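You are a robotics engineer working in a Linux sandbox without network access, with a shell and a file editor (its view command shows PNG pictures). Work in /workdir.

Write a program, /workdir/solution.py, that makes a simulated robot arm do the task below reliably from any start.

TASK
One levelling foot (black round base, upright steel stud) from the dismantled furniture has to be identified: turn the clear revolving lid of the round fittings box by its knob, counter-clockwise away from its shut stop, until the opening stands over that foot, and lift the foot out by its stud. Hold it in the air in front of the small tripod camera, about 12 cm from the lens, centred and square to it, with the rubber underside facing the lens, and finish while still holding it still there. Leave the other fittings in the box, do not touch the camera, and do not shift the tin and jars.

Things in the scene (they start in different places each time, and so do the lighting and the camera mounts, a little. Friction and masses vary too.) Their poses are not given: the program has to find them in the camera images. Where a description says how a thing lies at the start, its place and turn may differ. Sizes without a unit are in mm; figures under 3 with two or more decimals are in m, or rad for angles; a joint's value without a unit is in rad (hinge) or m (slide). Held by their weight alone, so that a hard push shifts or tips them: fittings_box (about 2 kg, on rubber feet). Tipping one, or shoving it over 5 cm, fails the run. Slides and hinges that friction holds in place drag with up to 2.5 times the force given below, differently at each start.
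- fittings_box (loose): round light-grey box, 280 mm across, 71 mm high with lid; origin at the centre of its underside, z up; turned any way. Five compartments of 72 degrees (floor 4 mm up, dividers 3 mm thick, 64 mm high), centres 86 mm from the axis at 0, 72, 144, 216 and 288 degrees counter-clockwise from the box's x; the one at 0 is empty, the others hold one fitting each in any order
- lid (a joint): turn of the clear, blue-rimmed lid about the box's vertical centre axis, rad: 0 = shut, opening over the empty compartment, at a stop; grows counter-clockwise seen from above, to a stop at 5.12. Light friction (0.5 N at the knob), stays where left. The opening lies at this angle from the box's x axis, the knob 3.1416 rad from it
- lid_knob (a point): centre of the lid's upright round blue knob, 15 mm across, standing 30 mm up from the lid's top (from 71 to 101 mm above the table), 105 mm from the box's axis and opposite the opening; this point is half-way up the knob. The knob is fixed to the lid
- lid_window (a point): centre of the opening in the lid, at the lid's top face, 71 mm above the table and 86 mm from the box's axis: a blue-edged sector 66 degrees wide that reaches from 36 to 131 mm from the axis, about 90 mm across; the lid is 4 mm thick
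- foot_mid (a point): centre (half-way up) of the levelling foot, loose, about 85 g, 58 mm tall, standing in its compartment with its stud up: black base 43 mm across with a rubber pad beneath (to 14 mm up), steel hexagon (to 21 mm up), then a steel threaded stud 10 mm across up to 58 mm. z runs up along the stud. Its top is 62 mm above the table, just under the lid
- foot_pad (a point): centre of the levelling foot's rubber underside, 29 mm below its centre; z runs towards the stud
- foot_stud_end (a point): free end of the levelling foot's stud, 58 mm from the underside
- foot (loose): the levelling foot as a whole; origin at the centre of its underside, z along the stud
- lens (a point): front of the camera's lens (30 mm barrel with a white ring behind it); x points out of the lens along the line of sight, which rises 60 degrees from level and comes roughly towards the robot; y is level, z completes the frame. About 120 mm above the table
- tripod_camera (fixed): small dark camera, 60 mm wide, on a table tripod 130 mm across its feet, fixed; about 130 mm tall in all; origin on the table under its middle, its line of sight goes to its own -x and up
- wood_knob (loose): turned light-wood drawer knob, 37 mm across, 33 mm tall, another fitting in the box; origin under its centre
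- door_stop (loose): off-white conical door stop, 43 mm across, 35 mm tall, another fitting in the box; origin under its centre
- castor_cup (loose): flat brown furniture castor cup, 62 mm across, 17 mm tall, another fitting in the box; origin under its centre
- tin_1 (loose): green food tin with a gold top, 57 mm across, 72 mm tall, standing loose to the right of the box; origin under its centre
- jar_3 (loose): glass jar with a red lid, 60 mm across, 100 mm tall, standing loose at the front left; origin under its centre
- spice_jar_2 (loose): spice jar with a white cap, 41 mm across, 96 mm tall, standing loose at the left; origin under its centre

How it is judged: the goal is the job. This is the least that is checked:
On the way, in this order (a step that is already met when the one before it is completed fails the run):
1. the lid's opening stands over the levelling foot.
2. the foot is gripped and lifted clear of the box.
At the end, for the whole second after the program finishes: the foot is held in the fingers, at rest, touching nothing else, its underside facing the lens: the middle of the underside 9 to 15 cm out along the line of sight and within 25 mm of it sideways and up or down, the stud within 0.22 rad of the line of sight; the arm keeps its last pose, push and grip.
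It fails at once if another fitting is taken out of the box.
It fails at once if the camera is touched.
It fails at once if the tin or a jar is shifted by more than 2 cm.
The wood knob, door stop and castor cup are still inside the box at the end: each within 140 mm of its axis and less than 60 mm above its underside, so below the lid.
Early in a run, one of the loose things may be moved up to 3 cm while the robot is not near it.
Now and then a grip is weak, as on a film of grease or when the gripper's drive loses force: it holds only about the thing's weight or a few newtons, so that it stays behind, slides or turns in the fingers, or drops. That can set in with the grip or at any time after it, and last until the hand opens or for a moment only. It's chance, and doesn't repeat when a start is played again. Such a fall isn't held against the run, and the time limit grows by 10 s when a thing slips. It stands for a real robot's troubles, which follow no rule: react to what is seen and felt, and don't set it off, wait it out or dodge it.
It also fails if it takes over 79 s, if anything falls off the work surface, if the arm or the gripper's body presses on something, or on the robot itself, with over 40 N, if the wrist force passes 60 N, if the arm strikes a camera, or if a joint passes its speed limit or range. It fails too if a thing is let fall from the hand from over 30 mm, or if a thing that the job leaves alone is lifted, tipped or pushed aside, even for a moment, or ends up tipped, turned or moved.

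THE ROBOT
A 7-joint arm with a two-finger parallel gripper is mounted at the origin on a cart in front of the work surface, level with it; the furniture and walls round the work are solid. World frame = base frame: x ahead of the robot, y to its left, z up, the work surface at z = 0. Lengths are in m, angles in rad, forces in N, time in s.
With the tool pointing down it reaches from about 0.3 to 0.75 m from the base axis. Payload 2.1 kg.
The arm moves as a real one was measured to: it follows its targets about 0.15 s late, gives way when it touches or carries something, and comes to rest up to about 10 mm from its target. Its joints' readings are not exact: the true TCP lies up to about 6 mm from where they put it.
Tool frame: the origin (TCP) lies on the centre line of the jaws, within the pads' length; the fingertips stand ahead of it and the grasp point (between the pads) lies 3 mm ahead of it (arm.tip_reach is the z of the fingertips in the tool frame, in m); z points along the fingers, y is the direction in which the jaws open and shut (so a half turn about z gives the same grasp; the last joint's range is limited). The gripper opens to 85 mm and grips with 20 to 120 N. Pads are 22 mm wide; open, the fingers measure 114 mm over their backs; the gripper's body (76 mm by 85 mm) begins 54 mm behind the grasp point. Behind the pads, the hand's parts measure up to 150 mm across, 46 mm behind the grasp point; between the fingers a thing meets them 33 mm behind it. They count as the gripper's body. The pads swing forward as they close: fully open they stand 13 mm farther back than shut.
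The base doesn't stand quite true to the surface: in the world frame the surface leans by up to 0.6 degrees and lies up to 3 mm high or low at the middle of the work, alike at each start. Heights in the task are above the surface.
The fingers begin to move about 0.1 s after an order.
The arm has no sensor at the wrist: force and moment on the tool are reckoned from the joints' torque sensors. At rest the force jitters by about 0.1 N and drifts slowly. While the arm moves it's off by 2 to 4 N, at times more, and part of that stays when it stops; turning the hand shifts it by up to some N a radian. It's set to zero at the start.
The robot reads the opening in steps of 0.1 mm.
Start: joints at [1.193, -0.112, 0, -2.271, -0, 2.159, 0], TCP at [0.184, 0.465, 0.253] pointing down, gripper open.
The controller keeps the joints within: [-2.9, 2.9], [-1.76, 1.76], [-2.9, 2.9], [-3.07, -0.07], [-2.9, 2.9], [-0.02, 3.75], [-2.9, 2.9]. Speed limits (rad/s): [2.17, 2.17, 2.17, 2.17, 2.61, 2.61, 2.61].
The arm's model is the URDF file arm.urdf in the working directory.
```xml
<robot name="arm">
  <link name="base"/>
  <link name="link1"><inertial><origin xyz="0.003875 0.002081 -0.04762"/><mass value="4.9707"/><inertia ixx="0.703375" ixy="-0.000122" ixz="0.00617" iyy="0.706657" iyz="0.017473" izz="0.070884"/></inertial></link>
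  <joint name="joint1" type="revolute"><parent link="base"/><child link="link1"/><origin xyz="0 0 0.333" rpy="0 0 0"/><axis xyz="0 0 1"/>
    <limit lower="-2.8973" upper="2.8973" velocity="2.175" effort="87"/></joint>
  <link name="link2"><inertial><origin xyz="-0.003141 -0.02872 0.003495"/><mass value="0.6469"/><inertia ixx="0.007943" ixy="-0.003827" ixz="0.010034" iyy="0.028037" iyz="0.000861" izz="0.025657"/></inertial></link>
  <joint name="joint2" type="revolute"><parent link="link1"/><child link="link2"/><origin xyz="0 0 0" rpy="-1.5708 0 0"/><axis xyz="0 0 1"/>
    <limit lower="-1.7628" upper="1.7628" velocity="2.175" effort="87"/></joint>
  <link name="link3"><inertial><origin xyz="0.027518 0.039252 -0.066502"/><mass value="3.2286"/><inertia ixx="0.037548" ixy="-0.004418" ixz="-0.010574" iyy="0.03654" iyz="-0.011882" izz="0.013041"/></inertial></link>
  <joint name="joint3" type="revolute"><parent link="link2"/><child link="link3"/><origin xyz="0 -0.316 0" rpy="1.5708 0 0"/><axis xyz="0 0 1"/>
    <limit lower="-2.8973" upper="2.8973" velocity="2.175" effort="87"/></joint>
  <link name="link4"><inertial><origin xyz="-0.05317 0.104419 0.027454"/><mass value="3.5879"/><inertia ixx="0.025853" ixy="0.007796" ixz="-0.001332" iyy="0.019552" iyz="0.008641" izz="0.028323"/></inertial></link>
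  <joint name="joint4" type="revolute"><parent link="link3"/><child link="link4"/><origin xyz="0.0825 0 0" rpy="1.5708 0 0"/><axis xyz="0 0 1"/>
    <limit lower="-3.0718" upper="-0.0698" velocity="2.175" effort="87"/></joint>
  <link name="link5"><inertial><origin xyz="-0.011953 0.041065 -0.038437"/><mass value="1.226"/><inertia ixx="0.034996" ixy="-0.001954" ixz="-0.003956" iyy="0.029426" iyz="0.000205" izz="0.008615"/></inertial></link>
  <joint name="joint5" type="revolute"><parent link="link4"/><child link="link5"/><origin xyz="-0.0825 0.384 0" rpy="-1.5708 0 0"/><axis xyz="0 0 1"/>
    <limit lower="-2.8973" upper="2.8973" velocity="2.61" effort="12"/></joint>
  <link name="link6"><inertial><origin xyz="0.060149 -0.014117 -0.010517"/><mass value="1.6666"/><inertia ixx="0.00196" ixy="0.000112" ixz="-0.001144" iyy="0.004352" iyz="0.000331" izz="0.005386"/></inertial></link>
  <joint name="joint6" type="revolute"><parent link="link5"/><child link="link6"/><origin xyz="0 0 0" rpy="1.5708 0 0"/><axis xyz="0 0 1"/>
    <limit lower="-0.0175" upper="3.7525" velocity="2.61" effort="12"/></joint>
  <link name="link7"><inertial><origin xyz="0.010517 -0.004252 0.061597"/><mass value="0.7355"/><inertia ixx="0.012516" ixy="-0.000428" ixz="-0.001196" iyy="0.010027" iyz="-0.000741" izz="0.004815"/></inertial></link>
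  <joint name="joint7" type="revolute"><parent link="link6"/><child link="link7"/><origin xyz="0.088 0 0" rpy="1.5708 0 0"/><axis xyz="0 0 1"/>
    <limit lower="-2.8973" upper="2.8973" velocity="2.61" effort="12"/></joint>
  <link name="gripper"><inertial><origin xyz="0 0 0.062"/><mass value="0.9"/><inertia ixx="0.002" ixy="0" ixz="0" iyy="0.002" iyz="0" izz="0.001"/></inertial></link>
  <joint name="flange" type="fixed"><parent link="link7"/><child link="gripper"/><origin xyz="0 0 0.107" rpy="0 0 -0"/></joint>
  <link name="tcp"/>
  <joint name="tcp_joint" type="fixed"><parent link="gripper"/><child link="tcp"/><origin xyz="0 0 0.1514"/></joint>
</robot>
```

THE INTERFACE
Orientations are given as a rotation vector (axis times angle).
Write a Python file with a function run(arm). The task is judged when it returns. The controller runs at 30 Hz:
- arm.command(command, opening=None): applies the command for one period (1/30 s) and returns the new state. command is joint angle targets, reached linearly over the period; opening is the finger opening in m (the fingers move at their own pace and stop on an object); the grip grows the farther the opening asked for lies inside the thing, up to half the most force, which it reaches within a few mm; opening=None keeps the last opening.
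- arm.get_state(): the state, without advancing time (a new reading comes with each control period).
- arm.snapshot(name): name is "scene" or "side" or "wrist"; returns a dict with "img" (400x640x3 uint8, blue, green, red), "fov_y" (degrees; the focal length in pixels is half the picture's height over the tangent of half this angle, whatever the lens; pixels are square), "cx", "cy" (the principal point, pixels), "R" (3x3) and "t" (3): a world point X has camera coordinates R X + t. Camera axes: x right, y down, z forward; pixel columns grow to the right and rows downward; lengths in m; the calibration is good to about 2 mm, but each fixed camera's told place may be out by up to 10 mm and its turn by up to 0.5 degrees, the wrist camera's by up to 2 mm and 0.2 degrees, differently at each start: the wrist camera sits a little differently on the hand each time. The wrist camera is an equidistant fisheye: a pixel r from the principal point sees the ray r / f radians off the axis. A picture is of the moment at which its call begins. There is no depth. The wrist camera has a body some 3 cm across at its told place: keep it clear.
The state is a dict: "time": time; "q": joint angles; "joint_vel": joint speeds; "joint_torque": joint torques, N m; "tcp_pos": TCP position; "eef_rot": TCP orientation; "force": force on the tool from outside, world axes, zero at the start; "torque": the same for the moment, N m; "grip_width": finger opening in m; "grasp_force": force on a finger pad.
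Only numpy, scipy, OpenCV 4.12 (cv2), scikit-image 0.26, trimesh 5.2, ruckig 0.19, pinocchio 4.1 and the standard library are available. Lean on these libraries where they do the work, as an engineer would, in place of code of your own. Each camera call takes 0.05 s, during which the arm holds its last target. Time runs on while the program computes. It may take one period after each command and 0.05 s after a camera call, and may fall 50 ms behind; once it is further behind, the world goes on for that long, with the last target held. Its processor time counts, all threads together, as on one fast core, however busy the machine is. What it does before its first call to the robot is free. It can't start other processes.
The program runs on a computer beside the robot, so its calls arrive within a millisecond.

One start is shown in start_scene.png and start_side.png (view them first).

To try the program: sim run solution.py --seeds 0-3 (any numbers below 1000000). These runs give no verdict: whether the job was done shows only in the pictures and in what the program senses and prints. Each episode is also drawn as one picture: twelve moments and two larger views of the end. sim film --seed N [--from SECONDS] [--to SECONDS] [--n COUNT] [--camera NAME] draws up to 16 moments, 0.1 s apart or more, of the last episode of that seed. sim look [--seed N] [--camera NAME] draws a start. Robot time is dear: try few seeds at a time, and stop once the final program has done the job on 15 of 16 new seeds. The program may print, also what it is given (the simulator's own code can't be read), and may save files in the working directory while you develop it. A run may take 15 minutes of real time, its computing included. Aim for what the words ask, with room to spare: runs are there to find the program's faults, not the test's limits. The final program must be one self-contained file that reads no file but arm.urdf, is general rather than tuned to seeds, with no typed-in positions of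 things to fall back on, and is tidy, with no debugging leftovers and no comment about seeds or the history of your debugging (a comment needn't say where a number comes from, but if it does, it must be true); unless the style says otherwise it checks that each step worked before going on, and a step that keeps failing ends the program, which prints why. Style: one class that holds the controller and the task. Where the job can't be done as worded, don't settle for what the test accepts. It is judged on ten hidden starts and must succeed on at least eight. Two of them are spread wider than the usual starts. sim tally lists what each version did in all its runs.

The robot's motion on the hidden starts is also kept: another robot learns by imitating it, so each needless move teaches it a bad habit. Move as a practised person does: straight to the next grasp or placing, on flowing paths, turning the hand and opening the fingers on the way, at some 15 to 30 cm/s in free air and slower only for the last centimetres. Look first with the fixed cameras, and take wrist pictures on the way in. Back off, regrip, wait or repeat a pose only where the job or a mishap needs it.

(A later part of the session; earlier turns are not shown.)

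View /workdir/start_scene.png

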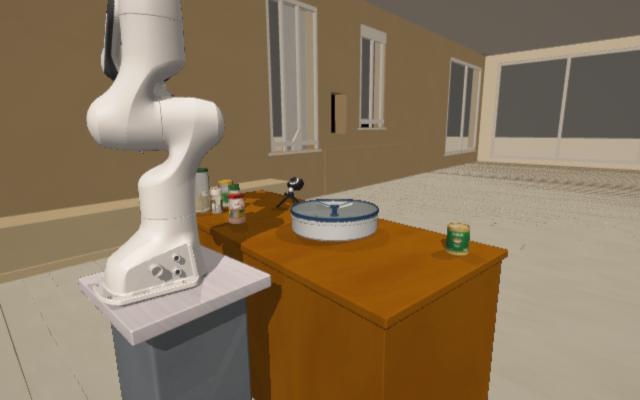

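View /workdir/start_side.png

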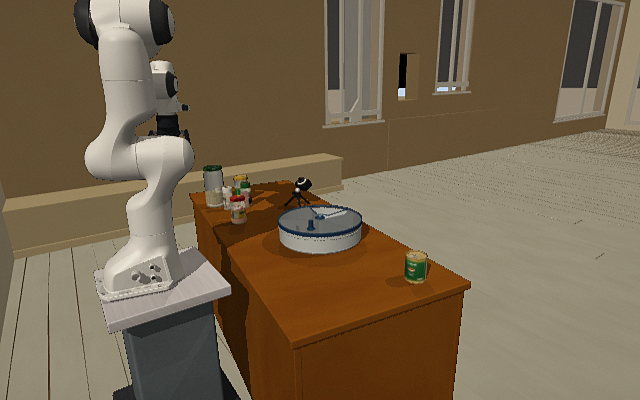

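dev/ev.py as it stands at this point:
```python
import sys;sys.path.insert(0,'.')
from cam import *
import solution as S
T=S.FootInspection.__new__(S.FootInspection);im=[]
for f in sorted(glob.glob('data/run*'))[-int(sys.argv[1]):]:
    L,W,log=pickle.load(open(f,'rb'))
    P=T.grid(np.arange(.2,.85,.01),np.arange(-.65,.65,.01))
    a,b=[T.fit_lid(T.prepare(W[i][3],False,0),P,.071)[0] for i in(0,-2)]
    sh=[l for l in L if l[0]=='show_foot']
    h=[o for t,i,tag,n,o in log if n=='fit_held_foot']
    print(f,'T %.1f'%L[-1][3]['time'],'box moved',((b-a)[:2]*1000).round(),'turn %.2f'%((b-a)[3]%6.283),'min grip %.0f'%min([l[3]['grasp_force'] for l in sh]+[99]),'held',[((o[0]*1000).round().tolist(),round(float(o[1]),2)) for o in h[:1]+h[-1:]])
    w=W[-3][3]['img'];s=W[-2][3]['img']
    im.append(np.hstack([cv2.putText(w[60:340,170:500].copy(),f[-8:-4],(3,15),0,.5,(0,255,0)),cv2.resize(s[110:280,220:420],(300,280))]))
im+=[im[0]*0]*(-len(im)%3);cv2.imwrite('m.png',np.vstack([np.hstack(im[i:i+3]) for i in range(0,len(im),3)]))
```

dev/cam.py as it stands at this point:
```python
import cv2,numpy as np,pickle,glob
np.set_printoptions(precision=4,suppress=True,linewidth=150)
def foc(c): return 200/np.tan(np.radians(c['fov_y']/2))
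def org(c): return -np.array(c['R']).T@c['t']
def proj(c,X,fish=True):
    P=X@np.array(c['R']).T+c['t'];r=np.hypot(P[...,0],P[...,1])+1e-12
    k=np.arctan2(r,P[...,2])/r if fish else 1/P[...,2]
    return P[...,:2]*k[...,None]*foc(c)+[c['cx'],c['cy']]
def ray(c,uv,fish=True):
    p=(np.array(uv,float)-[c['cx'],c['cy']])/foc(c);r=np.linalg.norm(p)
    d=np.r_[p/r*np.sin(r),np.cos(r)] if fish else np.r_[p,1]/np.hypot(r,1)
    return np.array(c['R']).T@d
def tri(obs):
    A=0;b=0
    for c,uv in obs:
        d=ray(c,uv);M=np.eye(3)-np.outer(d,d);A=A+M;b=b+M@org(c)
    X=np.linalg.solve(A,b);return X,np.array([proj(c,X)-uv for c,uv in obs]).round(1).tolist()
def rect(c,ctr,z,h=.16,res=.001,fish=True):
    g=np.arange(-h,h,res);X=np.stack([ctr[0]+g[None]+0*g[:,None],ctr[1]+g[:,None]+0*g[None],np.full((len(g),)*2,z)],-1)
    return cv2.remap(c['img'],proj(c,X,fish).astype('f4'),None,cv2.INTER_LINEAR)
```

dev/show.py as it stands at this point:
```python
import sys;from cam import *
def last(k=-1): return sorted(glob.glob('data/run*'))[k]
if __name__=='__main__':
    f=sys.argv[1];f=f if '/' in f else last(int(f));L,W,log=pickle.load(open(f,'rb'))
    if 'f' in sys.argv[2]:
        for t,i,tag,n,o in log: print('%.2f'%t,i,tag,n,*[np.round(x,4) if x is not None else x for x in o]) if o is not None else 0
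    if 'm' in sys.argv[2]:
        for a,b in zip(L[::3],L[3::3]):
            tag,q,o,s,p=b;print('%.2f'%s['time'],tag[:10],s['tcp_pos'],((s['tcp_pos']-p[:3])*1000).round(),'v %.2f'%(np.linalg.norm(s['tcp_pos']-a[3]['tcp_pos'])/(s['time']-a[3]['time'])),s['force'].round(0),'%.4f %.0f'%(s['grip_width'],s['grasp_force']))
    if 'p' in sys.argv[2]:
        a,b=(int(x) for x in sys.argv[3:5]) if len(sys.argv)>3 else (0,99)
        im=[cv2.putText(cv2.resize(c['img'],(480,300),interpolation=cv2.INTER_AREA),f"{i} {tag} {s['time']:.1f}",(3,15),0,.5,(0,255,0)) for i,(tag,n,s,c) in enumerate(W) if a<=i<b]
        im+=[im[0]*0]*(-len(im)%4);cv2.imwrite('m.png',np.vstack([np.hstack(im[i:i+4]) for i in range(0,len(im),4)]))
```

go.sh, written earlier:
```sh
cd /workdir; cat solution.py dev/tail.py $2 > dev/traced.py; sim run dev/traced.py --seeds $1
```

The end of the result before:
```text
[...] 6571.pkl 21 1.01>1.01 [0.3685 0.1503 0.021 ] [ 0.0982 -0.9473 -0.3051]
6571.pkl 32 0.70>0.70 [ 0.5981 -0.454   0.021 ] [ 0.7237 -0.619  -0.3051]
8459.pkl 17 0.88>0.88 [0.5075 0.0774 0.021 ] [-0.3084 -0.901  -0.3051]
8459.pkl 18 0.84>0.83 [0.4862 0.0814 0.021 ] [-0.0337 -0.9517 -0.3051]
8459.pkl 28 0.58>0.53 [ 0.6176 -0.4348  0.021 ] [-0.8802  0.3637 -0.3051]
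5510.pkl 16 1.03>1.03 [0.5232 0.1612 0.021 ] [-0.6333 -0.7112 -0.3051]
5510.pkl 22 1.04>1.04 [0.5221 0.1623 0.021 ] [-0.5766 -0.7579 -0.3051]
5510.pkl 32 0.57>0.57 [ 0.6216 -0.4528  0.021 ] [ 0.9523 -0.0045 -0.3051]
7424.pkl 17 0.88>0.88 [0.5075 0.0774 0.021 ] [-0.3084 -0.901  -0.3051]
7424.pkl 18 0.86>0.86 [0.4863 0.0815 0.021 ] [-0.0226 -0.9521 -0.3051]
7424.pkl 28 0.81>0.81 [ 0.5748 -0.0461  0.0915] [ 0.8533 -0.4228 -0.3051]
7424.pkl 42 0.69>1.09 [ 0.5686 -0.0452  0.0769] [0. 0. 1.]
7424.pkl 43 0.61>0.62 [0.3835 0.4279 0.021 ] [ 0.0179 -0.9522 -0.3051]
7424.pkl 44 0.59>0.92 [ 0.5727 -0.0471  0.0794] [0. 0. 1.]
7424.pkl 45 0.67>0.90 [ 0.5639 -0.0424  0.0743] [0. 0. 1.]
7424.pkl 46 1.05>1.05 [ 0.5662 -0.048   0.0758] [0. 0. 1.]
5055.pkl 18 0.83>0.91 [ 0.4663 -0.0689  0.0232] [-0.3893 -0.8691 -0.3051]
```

```bash
cd /workdir; sh dev/go.sh 10-15 | grep -v -e drawn -e printed -e spot_foot; python dev/ev.py 6; cat > dev/prof.py <<'E'
import sys;from cam import *
rows=[]
for f in sorted(glob.glob('data/run*'))[-int(sys.argv[1]):]:
    L,W,log=pickle.load(open(f,'rb'));t=np.array([l[3]['time'] for l in L]);X=np.array([l[3]['tcp_pos'] for l in L]);q7=np.array([l[3]['q'][6] for l in L])
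    v=np.linalg.norm(np.diff(X,axis=0),axis=1)/np.diff(t);im=np.full((260,1800,3),255,'u1')
    pl=lambda x,y,c:cv2.polylines(im,[np.c_[x,y].astype('i4')],False,c,1,cv2.LINE_AA)
    for y in(0,.15,.3):pl([0,1400],[250-y*700]*2,(200,200,200))
    pl(t[1:]*85,250-v*700,(0,0,0));pl(t*85,250-X[:,2]*700,(255,0,0));pl(t*85,130-q7*40,(0,160,0))
    pl(1600-X[:,1]*380,290-X[:,0]*380,(0,0,200));rows.append(im)
cv2.imwrite('m2.png',np.vstack(rows))
E
python dev/prof.py 6
```

View /workdir/m.png

View /workdir/m2.png

```text
seed 10: ran (14.52 s)
  peaks (forces smoothed over 0.04 s; joint_speed as a share of its limit): {'wrist_N': 5.34, 'joint_speed': 0.76}
    1.58 turn_lid [0.3605 0.2113 0.2534] w 0.03003 F [-0.4  1.1 -0.4] g 0 q7 -0.00
    4.27 sweep [ 0.6231 -0.0991  0.1009] w 0.01375 F [3.  0.5 0.7] g 33 q7 1.29
    7.70 pick_standing [ 0.5646 -0.2863  0.1002] w 0.022000000000000002 F [-1.5 -1.6  1.6] g 0 q7 -2.64
    10.27 grip_stud [ 0.5661 -0.0997  0.0562] w 0.03003 F [-1.2 -1.2  0.4] g 0 q7 -2.36
    10.57 show_foot [ 0.567  -0.0989  0.0567] w 0.00792 F [-1.1 -0.8 -1.5] g 59 q7 -2.36
    Done: the foot is held in front of the lens.
    13.07 data/run_1799218928713442754.pkl w 0.00792 err [-0.0009 -0.0006 -0.0018]
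seed 11: ran (13.8 s)
  peaks (forces smoothed over 0.04 s; joint_speed as a share of its limit): {'wrist_N': 6.83, 'joint_speed': 0.77}
    1.20 turn_lid [0.3131 0.3053 0.2538] w 0.03003 F [-0.4  1.6  1. ] g 0 q7 0.02
    3.88 sweep [0.6146 0.0243 0.0997] w 0.01375 F [1.7 2.3 0.6] g 34 q7 1.28
    7.32 pick_standing [ 0.492  -0.1283  0.0984] w 0.02211 F [0.5 1.9 0.2] g 0 q7 -2.71
    9.72 grip_stud [0.5567 0.0489 0.0561] w 0.03003 F [1.4 1.  2.4] g 0 q7 -2.32
    10.02 show_foot [0.5569 0.0489 0.0564] w 0.00803 F [0.8 1.2 2. ] g 58 q7 -2.32
    Done: the foot is held in front of the lens.
    12.35 data/run_1799218941502612762.pkl w 0.00803 err [ 0.0003 -0.     -0.0013]
seed 12: ran (19.5 s)
  peaks (forces smoothed over 0.04 s; joint_speed as a share of its limit): {'wrist_N': 4.57, 'joint_speed': 0.77}
    0.82 turn_lid [0.2575 0.3912 0.2539] w 0.03003 F [-2.5  1.6  0.7] g 0 q7 0.01
    4.17 sweep [0.5081 0.1518 0.1046] w 0.013640000000000001 F [-1.3  1.9  1.6] g 30 q7 2.46
    8.37 pick_standing [0.6207 0.0839 0.105 ] w 0.022000000000000002 F [-1.1 -1.9  0.3] g 0 q7 -2.55
    11.42 grip_stud [0.4456 0.019  0.0577] w 0.03003 F [-1.5 -2.2  0.6] g 0 q7 -2.60
    11.72 show_foot [0.4462 0.0191 0.0581] w 0.00792 F [-1.4 -1.7 -0.1] g 59 q7 -2.60
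    Mishap at 11.9 s: the grip on the foot is failing
    12.18 set_down [0.4463 0.0191 0.0754] w 0.00935 F [-0.2 -1.8 -0.4] g 13 q7 -2.60
    12.98 pick_standing [0.4453 0.019  0.0555] w 0.022770000000000002 F [-1.8  1.2  0.3] g 0 q7 -2.60
    13.38 grip_stud [0.4468 0.0191 0.0602] w 0.03003 F [-2.5  1.4 -1.1] g 0 q7 -2.60
    13.68 show_foot [0.4466 0.019  0.0601] w 0.0077 F [-2.6  1.2 -0.4] g 59 q7 -2.60
    Mishap at 13.9 s: the grip on the foot is failing
    14.15 set_down [0.4456 0.0189 0.0742] w 0.00957 F [-1.2  0.2  1.5] g 3 q7 -2.60
    14.95 pick_standing [0.4458 0.019  0.056 ] w 0.02299 F [-0.3 -0.5  0.8] g 0 q7 -2.60
    15.35 grip_stud [0.4462 0.019  0.0594] w 0.03003 F [-1.5 -1.2 -1.2] g 0 q7 -2.60
    15.65 show_foot [0.4463 0.0188 0.0595] w 0.0077 F [-0.7 -0.2 -0.4] g 59 q7 -2.60
    Done: the foot is held in front of the lens.
    18.05 data/run_1799218942661067211.pkl w 0.0077 err [ 0.0001  0.0001 -0.0025]
seed 13: ran (13.2 s)
  peaks (forces smoothed over 0.04 s; joint_speed as a share of its limit): {'wrist_N': 3.49, 'joint_speed': 0.77}
    1.20 turn_lid [0.3041 0.3011 0.2538] w 0.03003 F [2.7 2.7 0.3] g 0 q7 0.04
    3.43 sweep [0.4725 0.0473 0.1037] w 0.013640000000000001 F [3.3 2.5 2.6] g 30 q7 0.02
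    5.97 pick_standing [ 0.455  -0.1443  0.1031] w 0.022000000000000002 F [ 1.7 -0.2  0.8] g 0 q7 -2.65
    8.37 grip_stud [0.5482 0.0197 0.059 ] w 0.03003 F [ 2.9 -0.5  1.6] g 0 q7 -2.26
    8.67 show_foot [0.5486 0.0203 0.0593] w 0.00781 F [ 3.  -1.1  0.2] g 59 q7 -2.26
    Done: the foot is held in front of the lens.
    11.75 data/run_1799218931163502267.pkl w 0.008360000000000001 err [-0.0019 -0.0014 -0.0015]
seed 14: ran (15.8 s)
  peaks (forces smoothed over 0.04 s; joint_speed as a share of its limit): {'wrist_N': 8.24, 'joint_speed': 0.76}
    2.35 turn_lid [0.4726 0.0333 0.2534] w 0.03003 F [-1.7  1.8 -1.7] g 0 q7 -0.10
    4.65 sweep [ 0.6334 -0.2323  0.1013] w 0.01375 F [0.2 1.6 2.8] g 32 q7 0.89
    8.05 pick_standing [ 0.4573 -0.1308  0.0999] w 0.022000000000000002 F [ 1.1  1.2 -1.5] g 0 q7 -2.66
    10.45 grip_stud [ 0.6377 -0.1774  0.0589] w 0.03003 F [ 0.  -0.4  0. ] g 0 q7 -2.59
    10.75 show_foot [ 0.6379 -0.1773  0.059 ] w 0.00792 F [-0.5 -0.2 -0.8] g 59 q7 -2.59
    Done: the foot is held in front of the lens.
    14.35 data/run_1799218952454994596.pkl w 0.00792 err [ 0.0003 -0.0002 -0.0021]
seed 15: ran (14.4 s)
  peaks (forces smoothed over 0.04 s; joint_speed as a share of its limit): {'wrist_N': 2.66, 'joint_speed': 0.5}
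    1.58 turn_lid [0.3991 0.235  0.2535] w 0.03003 F [-1.5 -0.3  1.9] g 0 q7 -0.02
    3.65 sweep [0.605  0.0989 0.1019] w 0.01375 F [-0.9  0.5  2.2] g 33 q7 -0.42
    5.52 pick_standing [0.4916 0.1167 0.1009] w 0.022000000000000002 F [-0.   0.1  2.6] g 0 q7 -1.46
    7.92 grip_stud [ 0.57   -0.0526  0.0569] w 0.03003 F [-1.7  0.4  2.5] g 0 q7 -1.81
    8.22 show_foot [ 0.5703 -0.0523  0.0572] w 0.00792 F [-1.6  0.5  1.9] g 59 q7 -1.81
    Done: the foot is held in front of the lens.
    12.95 data/run_1799218965598070666.pkl w 0.00792 err [ 0.0007 -0.0005 -0.0012]
6 run
data/run_1799218928713442754.pkl T 13.1 box moved [-18. -20.] turn 3.73 min grip 59 held [([1.0, 0.0, 49.0], -0.0), ([1.0, 0.0, 49.0], -0.0)]
data/run_1799218931163502267.pkl T 11.8 box moved [-3. -3.] turn 2.28 min grip 42 held [([2.0, -2.0, 49.0], 0.03), ([2.0, -2.0, 48.0], 0.03)]
data/run_1799218941502612762.pkl T 12.3 box moved [-5. -6.] turn 3.83 min grip 58 held [([2.0, -2.0, 48.0], 0.04), ([2.0, -2.0, 48.0], 0.04)]
data/run_1799218942661067211.pkl T 18.1 box moved [0. 1.] turn 4.88 min grip 3 held [([3.0, -1.0, 49.0], 0.05), ([2.0, -1.0, 47.0], 0.03)]
data/run_1799218952454994596.pkl T 14.3 box moved [-2. -2.] turn 3.81 min grip 59 held [([0.0, -1.0, 48.0], -0.03), ([12.0, -0.0, 76.0], 0.17)]
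data/run_1799218965598070666.pkl T 12.9 box moved [-0.  0.] turn 1.20 min grip 59 held [([0.0, 1.0, 46.0], -0.02), ([0.0, 1.0, 45.0], -0.02)]
```

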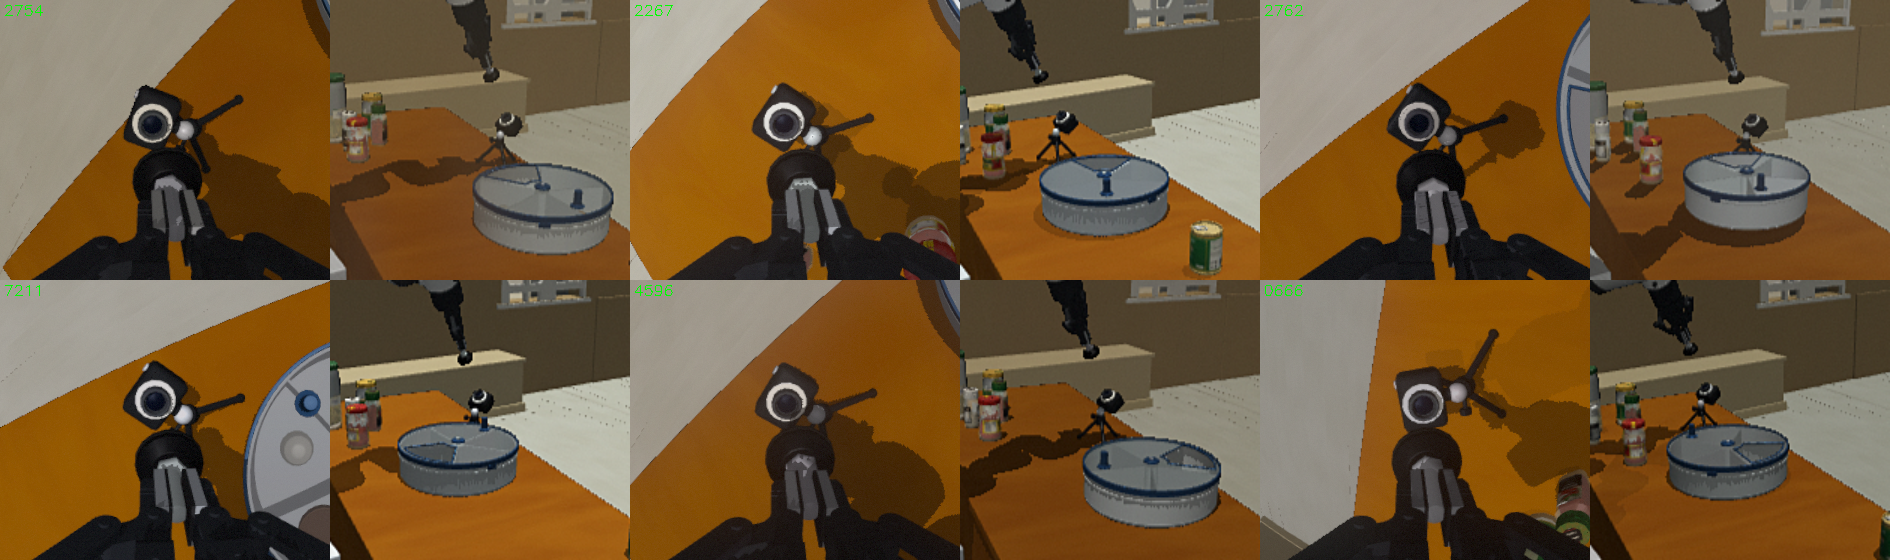

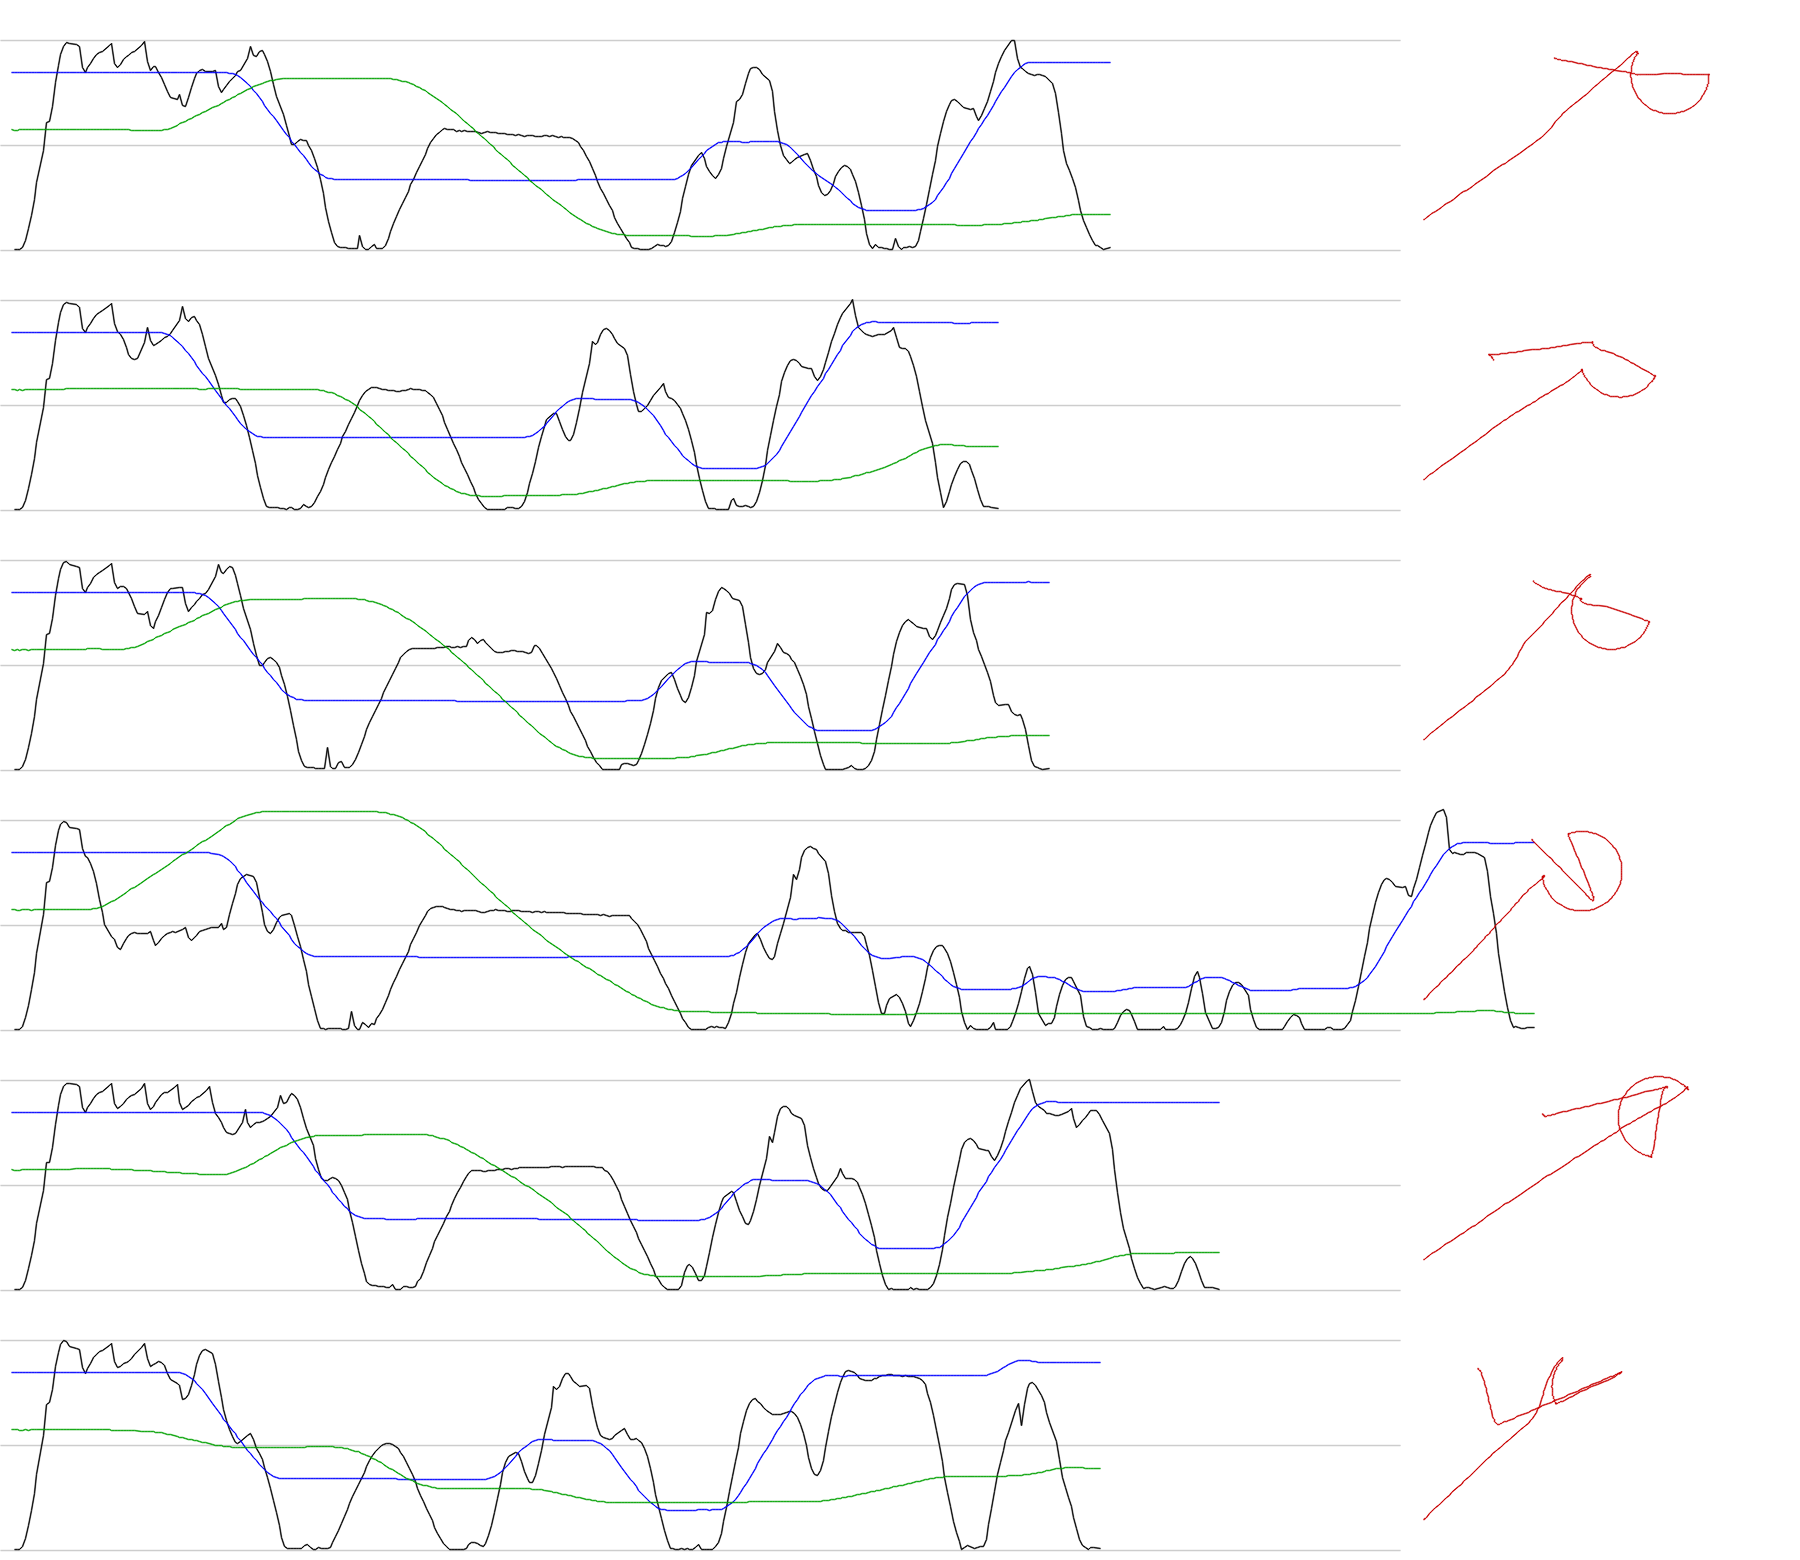

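```bash
cd /workdir; for k in -1 -2 -5; do python dev/show.py $k f | grep -e tripod -e held; echo; done;  python dev/show.py -3 f | awk '$1>8&&$1<11.5'; python - <<'E'
import pickle,glob,cv2,numpy as np
fs=sorted(glob.glob('data/run*'));r=[]
for k,ii in((-1,(2,3,4,5)),(-1,(6,7,8,9)),(-2,(-9,-8,-7,-6)),(-3,None)):
    L,W,log=pickle.load(open(fs[k],'rb'))
    if ii is None: ii=[i for i,w in enumerate(W) if 8.4<w[2]['time']<11.4][-4:]
    r.append(np.hstack([cv2.resize(W[i][3]['img'],(480,300),interpolation=cv2.INTER_AREA) for i in ii]))
cv2.imwrite('m.png',np.vstack(r))
E
```

View /workdir/m.png

```text
0.43 2 spot_foot find_tripod [0.6584 0.3446 0.     0.3093] 0.4776
0.82 3 spot_foot find_tripod [0.6553 0.3412 0.     0.3313] 0.3369
1.20 4 spot_foot find_tripod [0.2591 0.1988 0.     1.4673] 0.102
1.58 5 spot_foot find_tripod [0.3307 0.4444 0.     1.3354] 0.1428
2.00 6 turn_lid find_tripod [ 0.2811  0.1467  0.     -0.1144] 0.0906
2.42 7 turn_lid find_tripod [0.5109 0.5158 0.     1.1902] 0.1211
2.83 8 turn_lid find_tripod [0.5049 0.3867 0.     0.0498] 0.1038
11.38 13 show_foot find_tripod [0.6407 0.3415 0.     0.3147] 0.7088
11.87 14 show_foot find_tripod [0.6446 0.3424 0.     0.3158] 0.6028
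11.87 14 show_foot fit_held_foot [0.0003 0.0009 0.0459] -0.0194 0.3907
12.35 15 show_foot find_tripod [0.6424 0.341  0.     0.3336] 0.6346
12.35 15 show_foot fit_held_foot [0.0004 0.0008 0.0459] -0.0177 0.5399
12.87 16 show_foot find_tripod [0.6385 0.3395 0.     0.3228] 0.6898
12.87 16 show_foot fit_held_foot [0.0002 0.0008 0.0453] -0.0246 0.4263

0.43 2 spot_foot find_tripod [0.413  0.4337 0.     0.41  ] 0.2227
0.82 3 spot_foot find_tripod [0.6509 0.177  0.     0.2225] 0.6138
1.20 4 spot_foot find_tripod [0.6482 0.174  0.     0.1874] 0.6788
1.58 5 spot_foot find_tripod [ 0.6708 -0.0174  0.     -0.6213] 0.1172
1.97 6 spot_foot find_tripod [ 0.5777 -0.3389  0.     -0.9343] 0.0884
2.35 7 spot_foot find_tripod [0.4542 0.5241 0.     1.5506] 0.0656
2.77 8 turn_lid find_tripod [0.6297 0.164  0.     0.2265] 0.6765
3.18 9 turn_lid find_tripod [0.6276 0.1601 0.     0.231 ] 0.6694
3.60 10 turn_lid find_tripod [ 0.2829 -0.2103  0.     -0.3274] 0.0508
11.52 15 show_foot find_tripod [0.7612 0.1406 0.     0.2796] 0.074
11.52 15 show_foot fit_held_foot [ 0.     -0.0013  0.0483] -0.0261 0.5477
12.00 16 show_foot find_tripod [ 0.6811  0.1886  0.     -0.7351] 0.0897
12.00 16 show_foot fit_held_foot [-0.0001 -0.0012  0.048 ] -0.0298 0.439
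12.48 17 show_foot find_tripod [0.6308 0.1617 0.     0.1887] 0.5236
12.48 17 show_foot fit_held_foot [-0.0015 -0.0011  0.0442] -0.0738 0.5248
12.97 18 show_foot find_tripod [ 0.7005  0.1757  0.     -0.7584] 0.1042
12.97 18 show_foot fit_held_foot [-0.0016 -0.0005  0.0445] -0.0762 0.2136
13.58 19 show_foot find_tripod [0.6333 0.1682 0.     0.2516] 0.5775
13.58 19 show_foot fit_held_foot [ 0.012  -0.0004  0.0763] 0.1669 0.203
14.27 20 show_foot find_tripod [0.6339 0.1683 0.     0.2442] 0.5569
14.27 20 show_foot fit_held_foot [ 0.0122 -0.0003  0.0761] 0.1707 0.2145

0.43 2 spot_foot find_tripod [0.5793 0.3039 0.     0.1564] 0.627
0.82 3 spot_foot find_tripod [0.5794 0.3023 0.     0.1331] 0.606
1.20 4 spot_foot find_tripod [0.5742 0.298  0.     0.0807] 0.135
1.62 5 turn_lid find_tripod [0.3231 0.4623 0.     1.3623] 0.1564
2.03 6 turn_lid find_tripod [0.3962 0.2676 0.     1.2905] 0.0645
2.45 7 turn_lid find_tripod [0.5629 0.2939 0.     0.1353] 0.2816
9.43 12 show_foot find_tripod [0.6168 0.3245 0.     1.386 ] 0.0436
9.43 12 show_foot fit_held_foot [ 0.0022 -0.0022  0.0494] 0.0312 0.5527
9.92 13 show_foot find_tripod [0.5635 0.2858 0.     0.1372] 0.546
9.92 13 show_foot fit_held_foot [ 0.0022 -0.0022  0.0494] 0.0315 0.4994
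10.40 14 show_foot find_tripod [0.5658 0.29   0.     0.1534] 0.5097
10.40 14 show_foot fit_held_foot [ 0.0021 -0.0024  0.0492] 0.0294 0.5144
10.88 15 show_foot find_tripod [0.5671 0.293  0.     0.1744] 0.5693
10.88 15 show_foot fit_held_foot [ 0.002  -0.0023  0.049 ] 0.0275 0.3223
11.67 16 show_foot find_tripod [0.5672 0.2933 0.     0.175 ] 0.5863
11.67 16 show_foot fit_held_foot [ 0.0022 -0.0024  0.0482] 0.033 0.4114

8.80 10 pick_standing fit_lid [ 0.523   0.043   0.0724 -2.8726] 0.4975 0.2499
8.80 10 pick_standing fit_standing_foot [ 0.4651 -0.0128  0.0124] 0.1203
9.22 11 pick_standing fit_lid [ 0.5225  0.0429  0.0727 -2.8811] 0.5829 0.3742
9.22 11 pick_standing fit_standing_foot [0.4773 0.0042 0.0127] 0.1574
9.63 12 pick_standing fit_lid [ 0.5226  0.0453  0.072  -2.7677] 0.7083 0.7514
9.63 12 pick_standing fit_standing_foot [0.4462 0.0167 0.012 ] 0.3987
10.05 13 pick_standing fit_lid [ 0.5226  0.0475  0.0718 -2.77  ] 0.5715 0.7326
10.05 13 pick_standing fit_standing_foot [0.4464 0.0177 0.0118] 0.9244
10.47 14 pick_standing fit_lid [ 0.5225  0.0484  0.0721 -2.766 ] 0.4967 0.7076
10.47 14 pick_standing fit_standing_foot [0.4459 0.0189 0.0121] 0.8872
```

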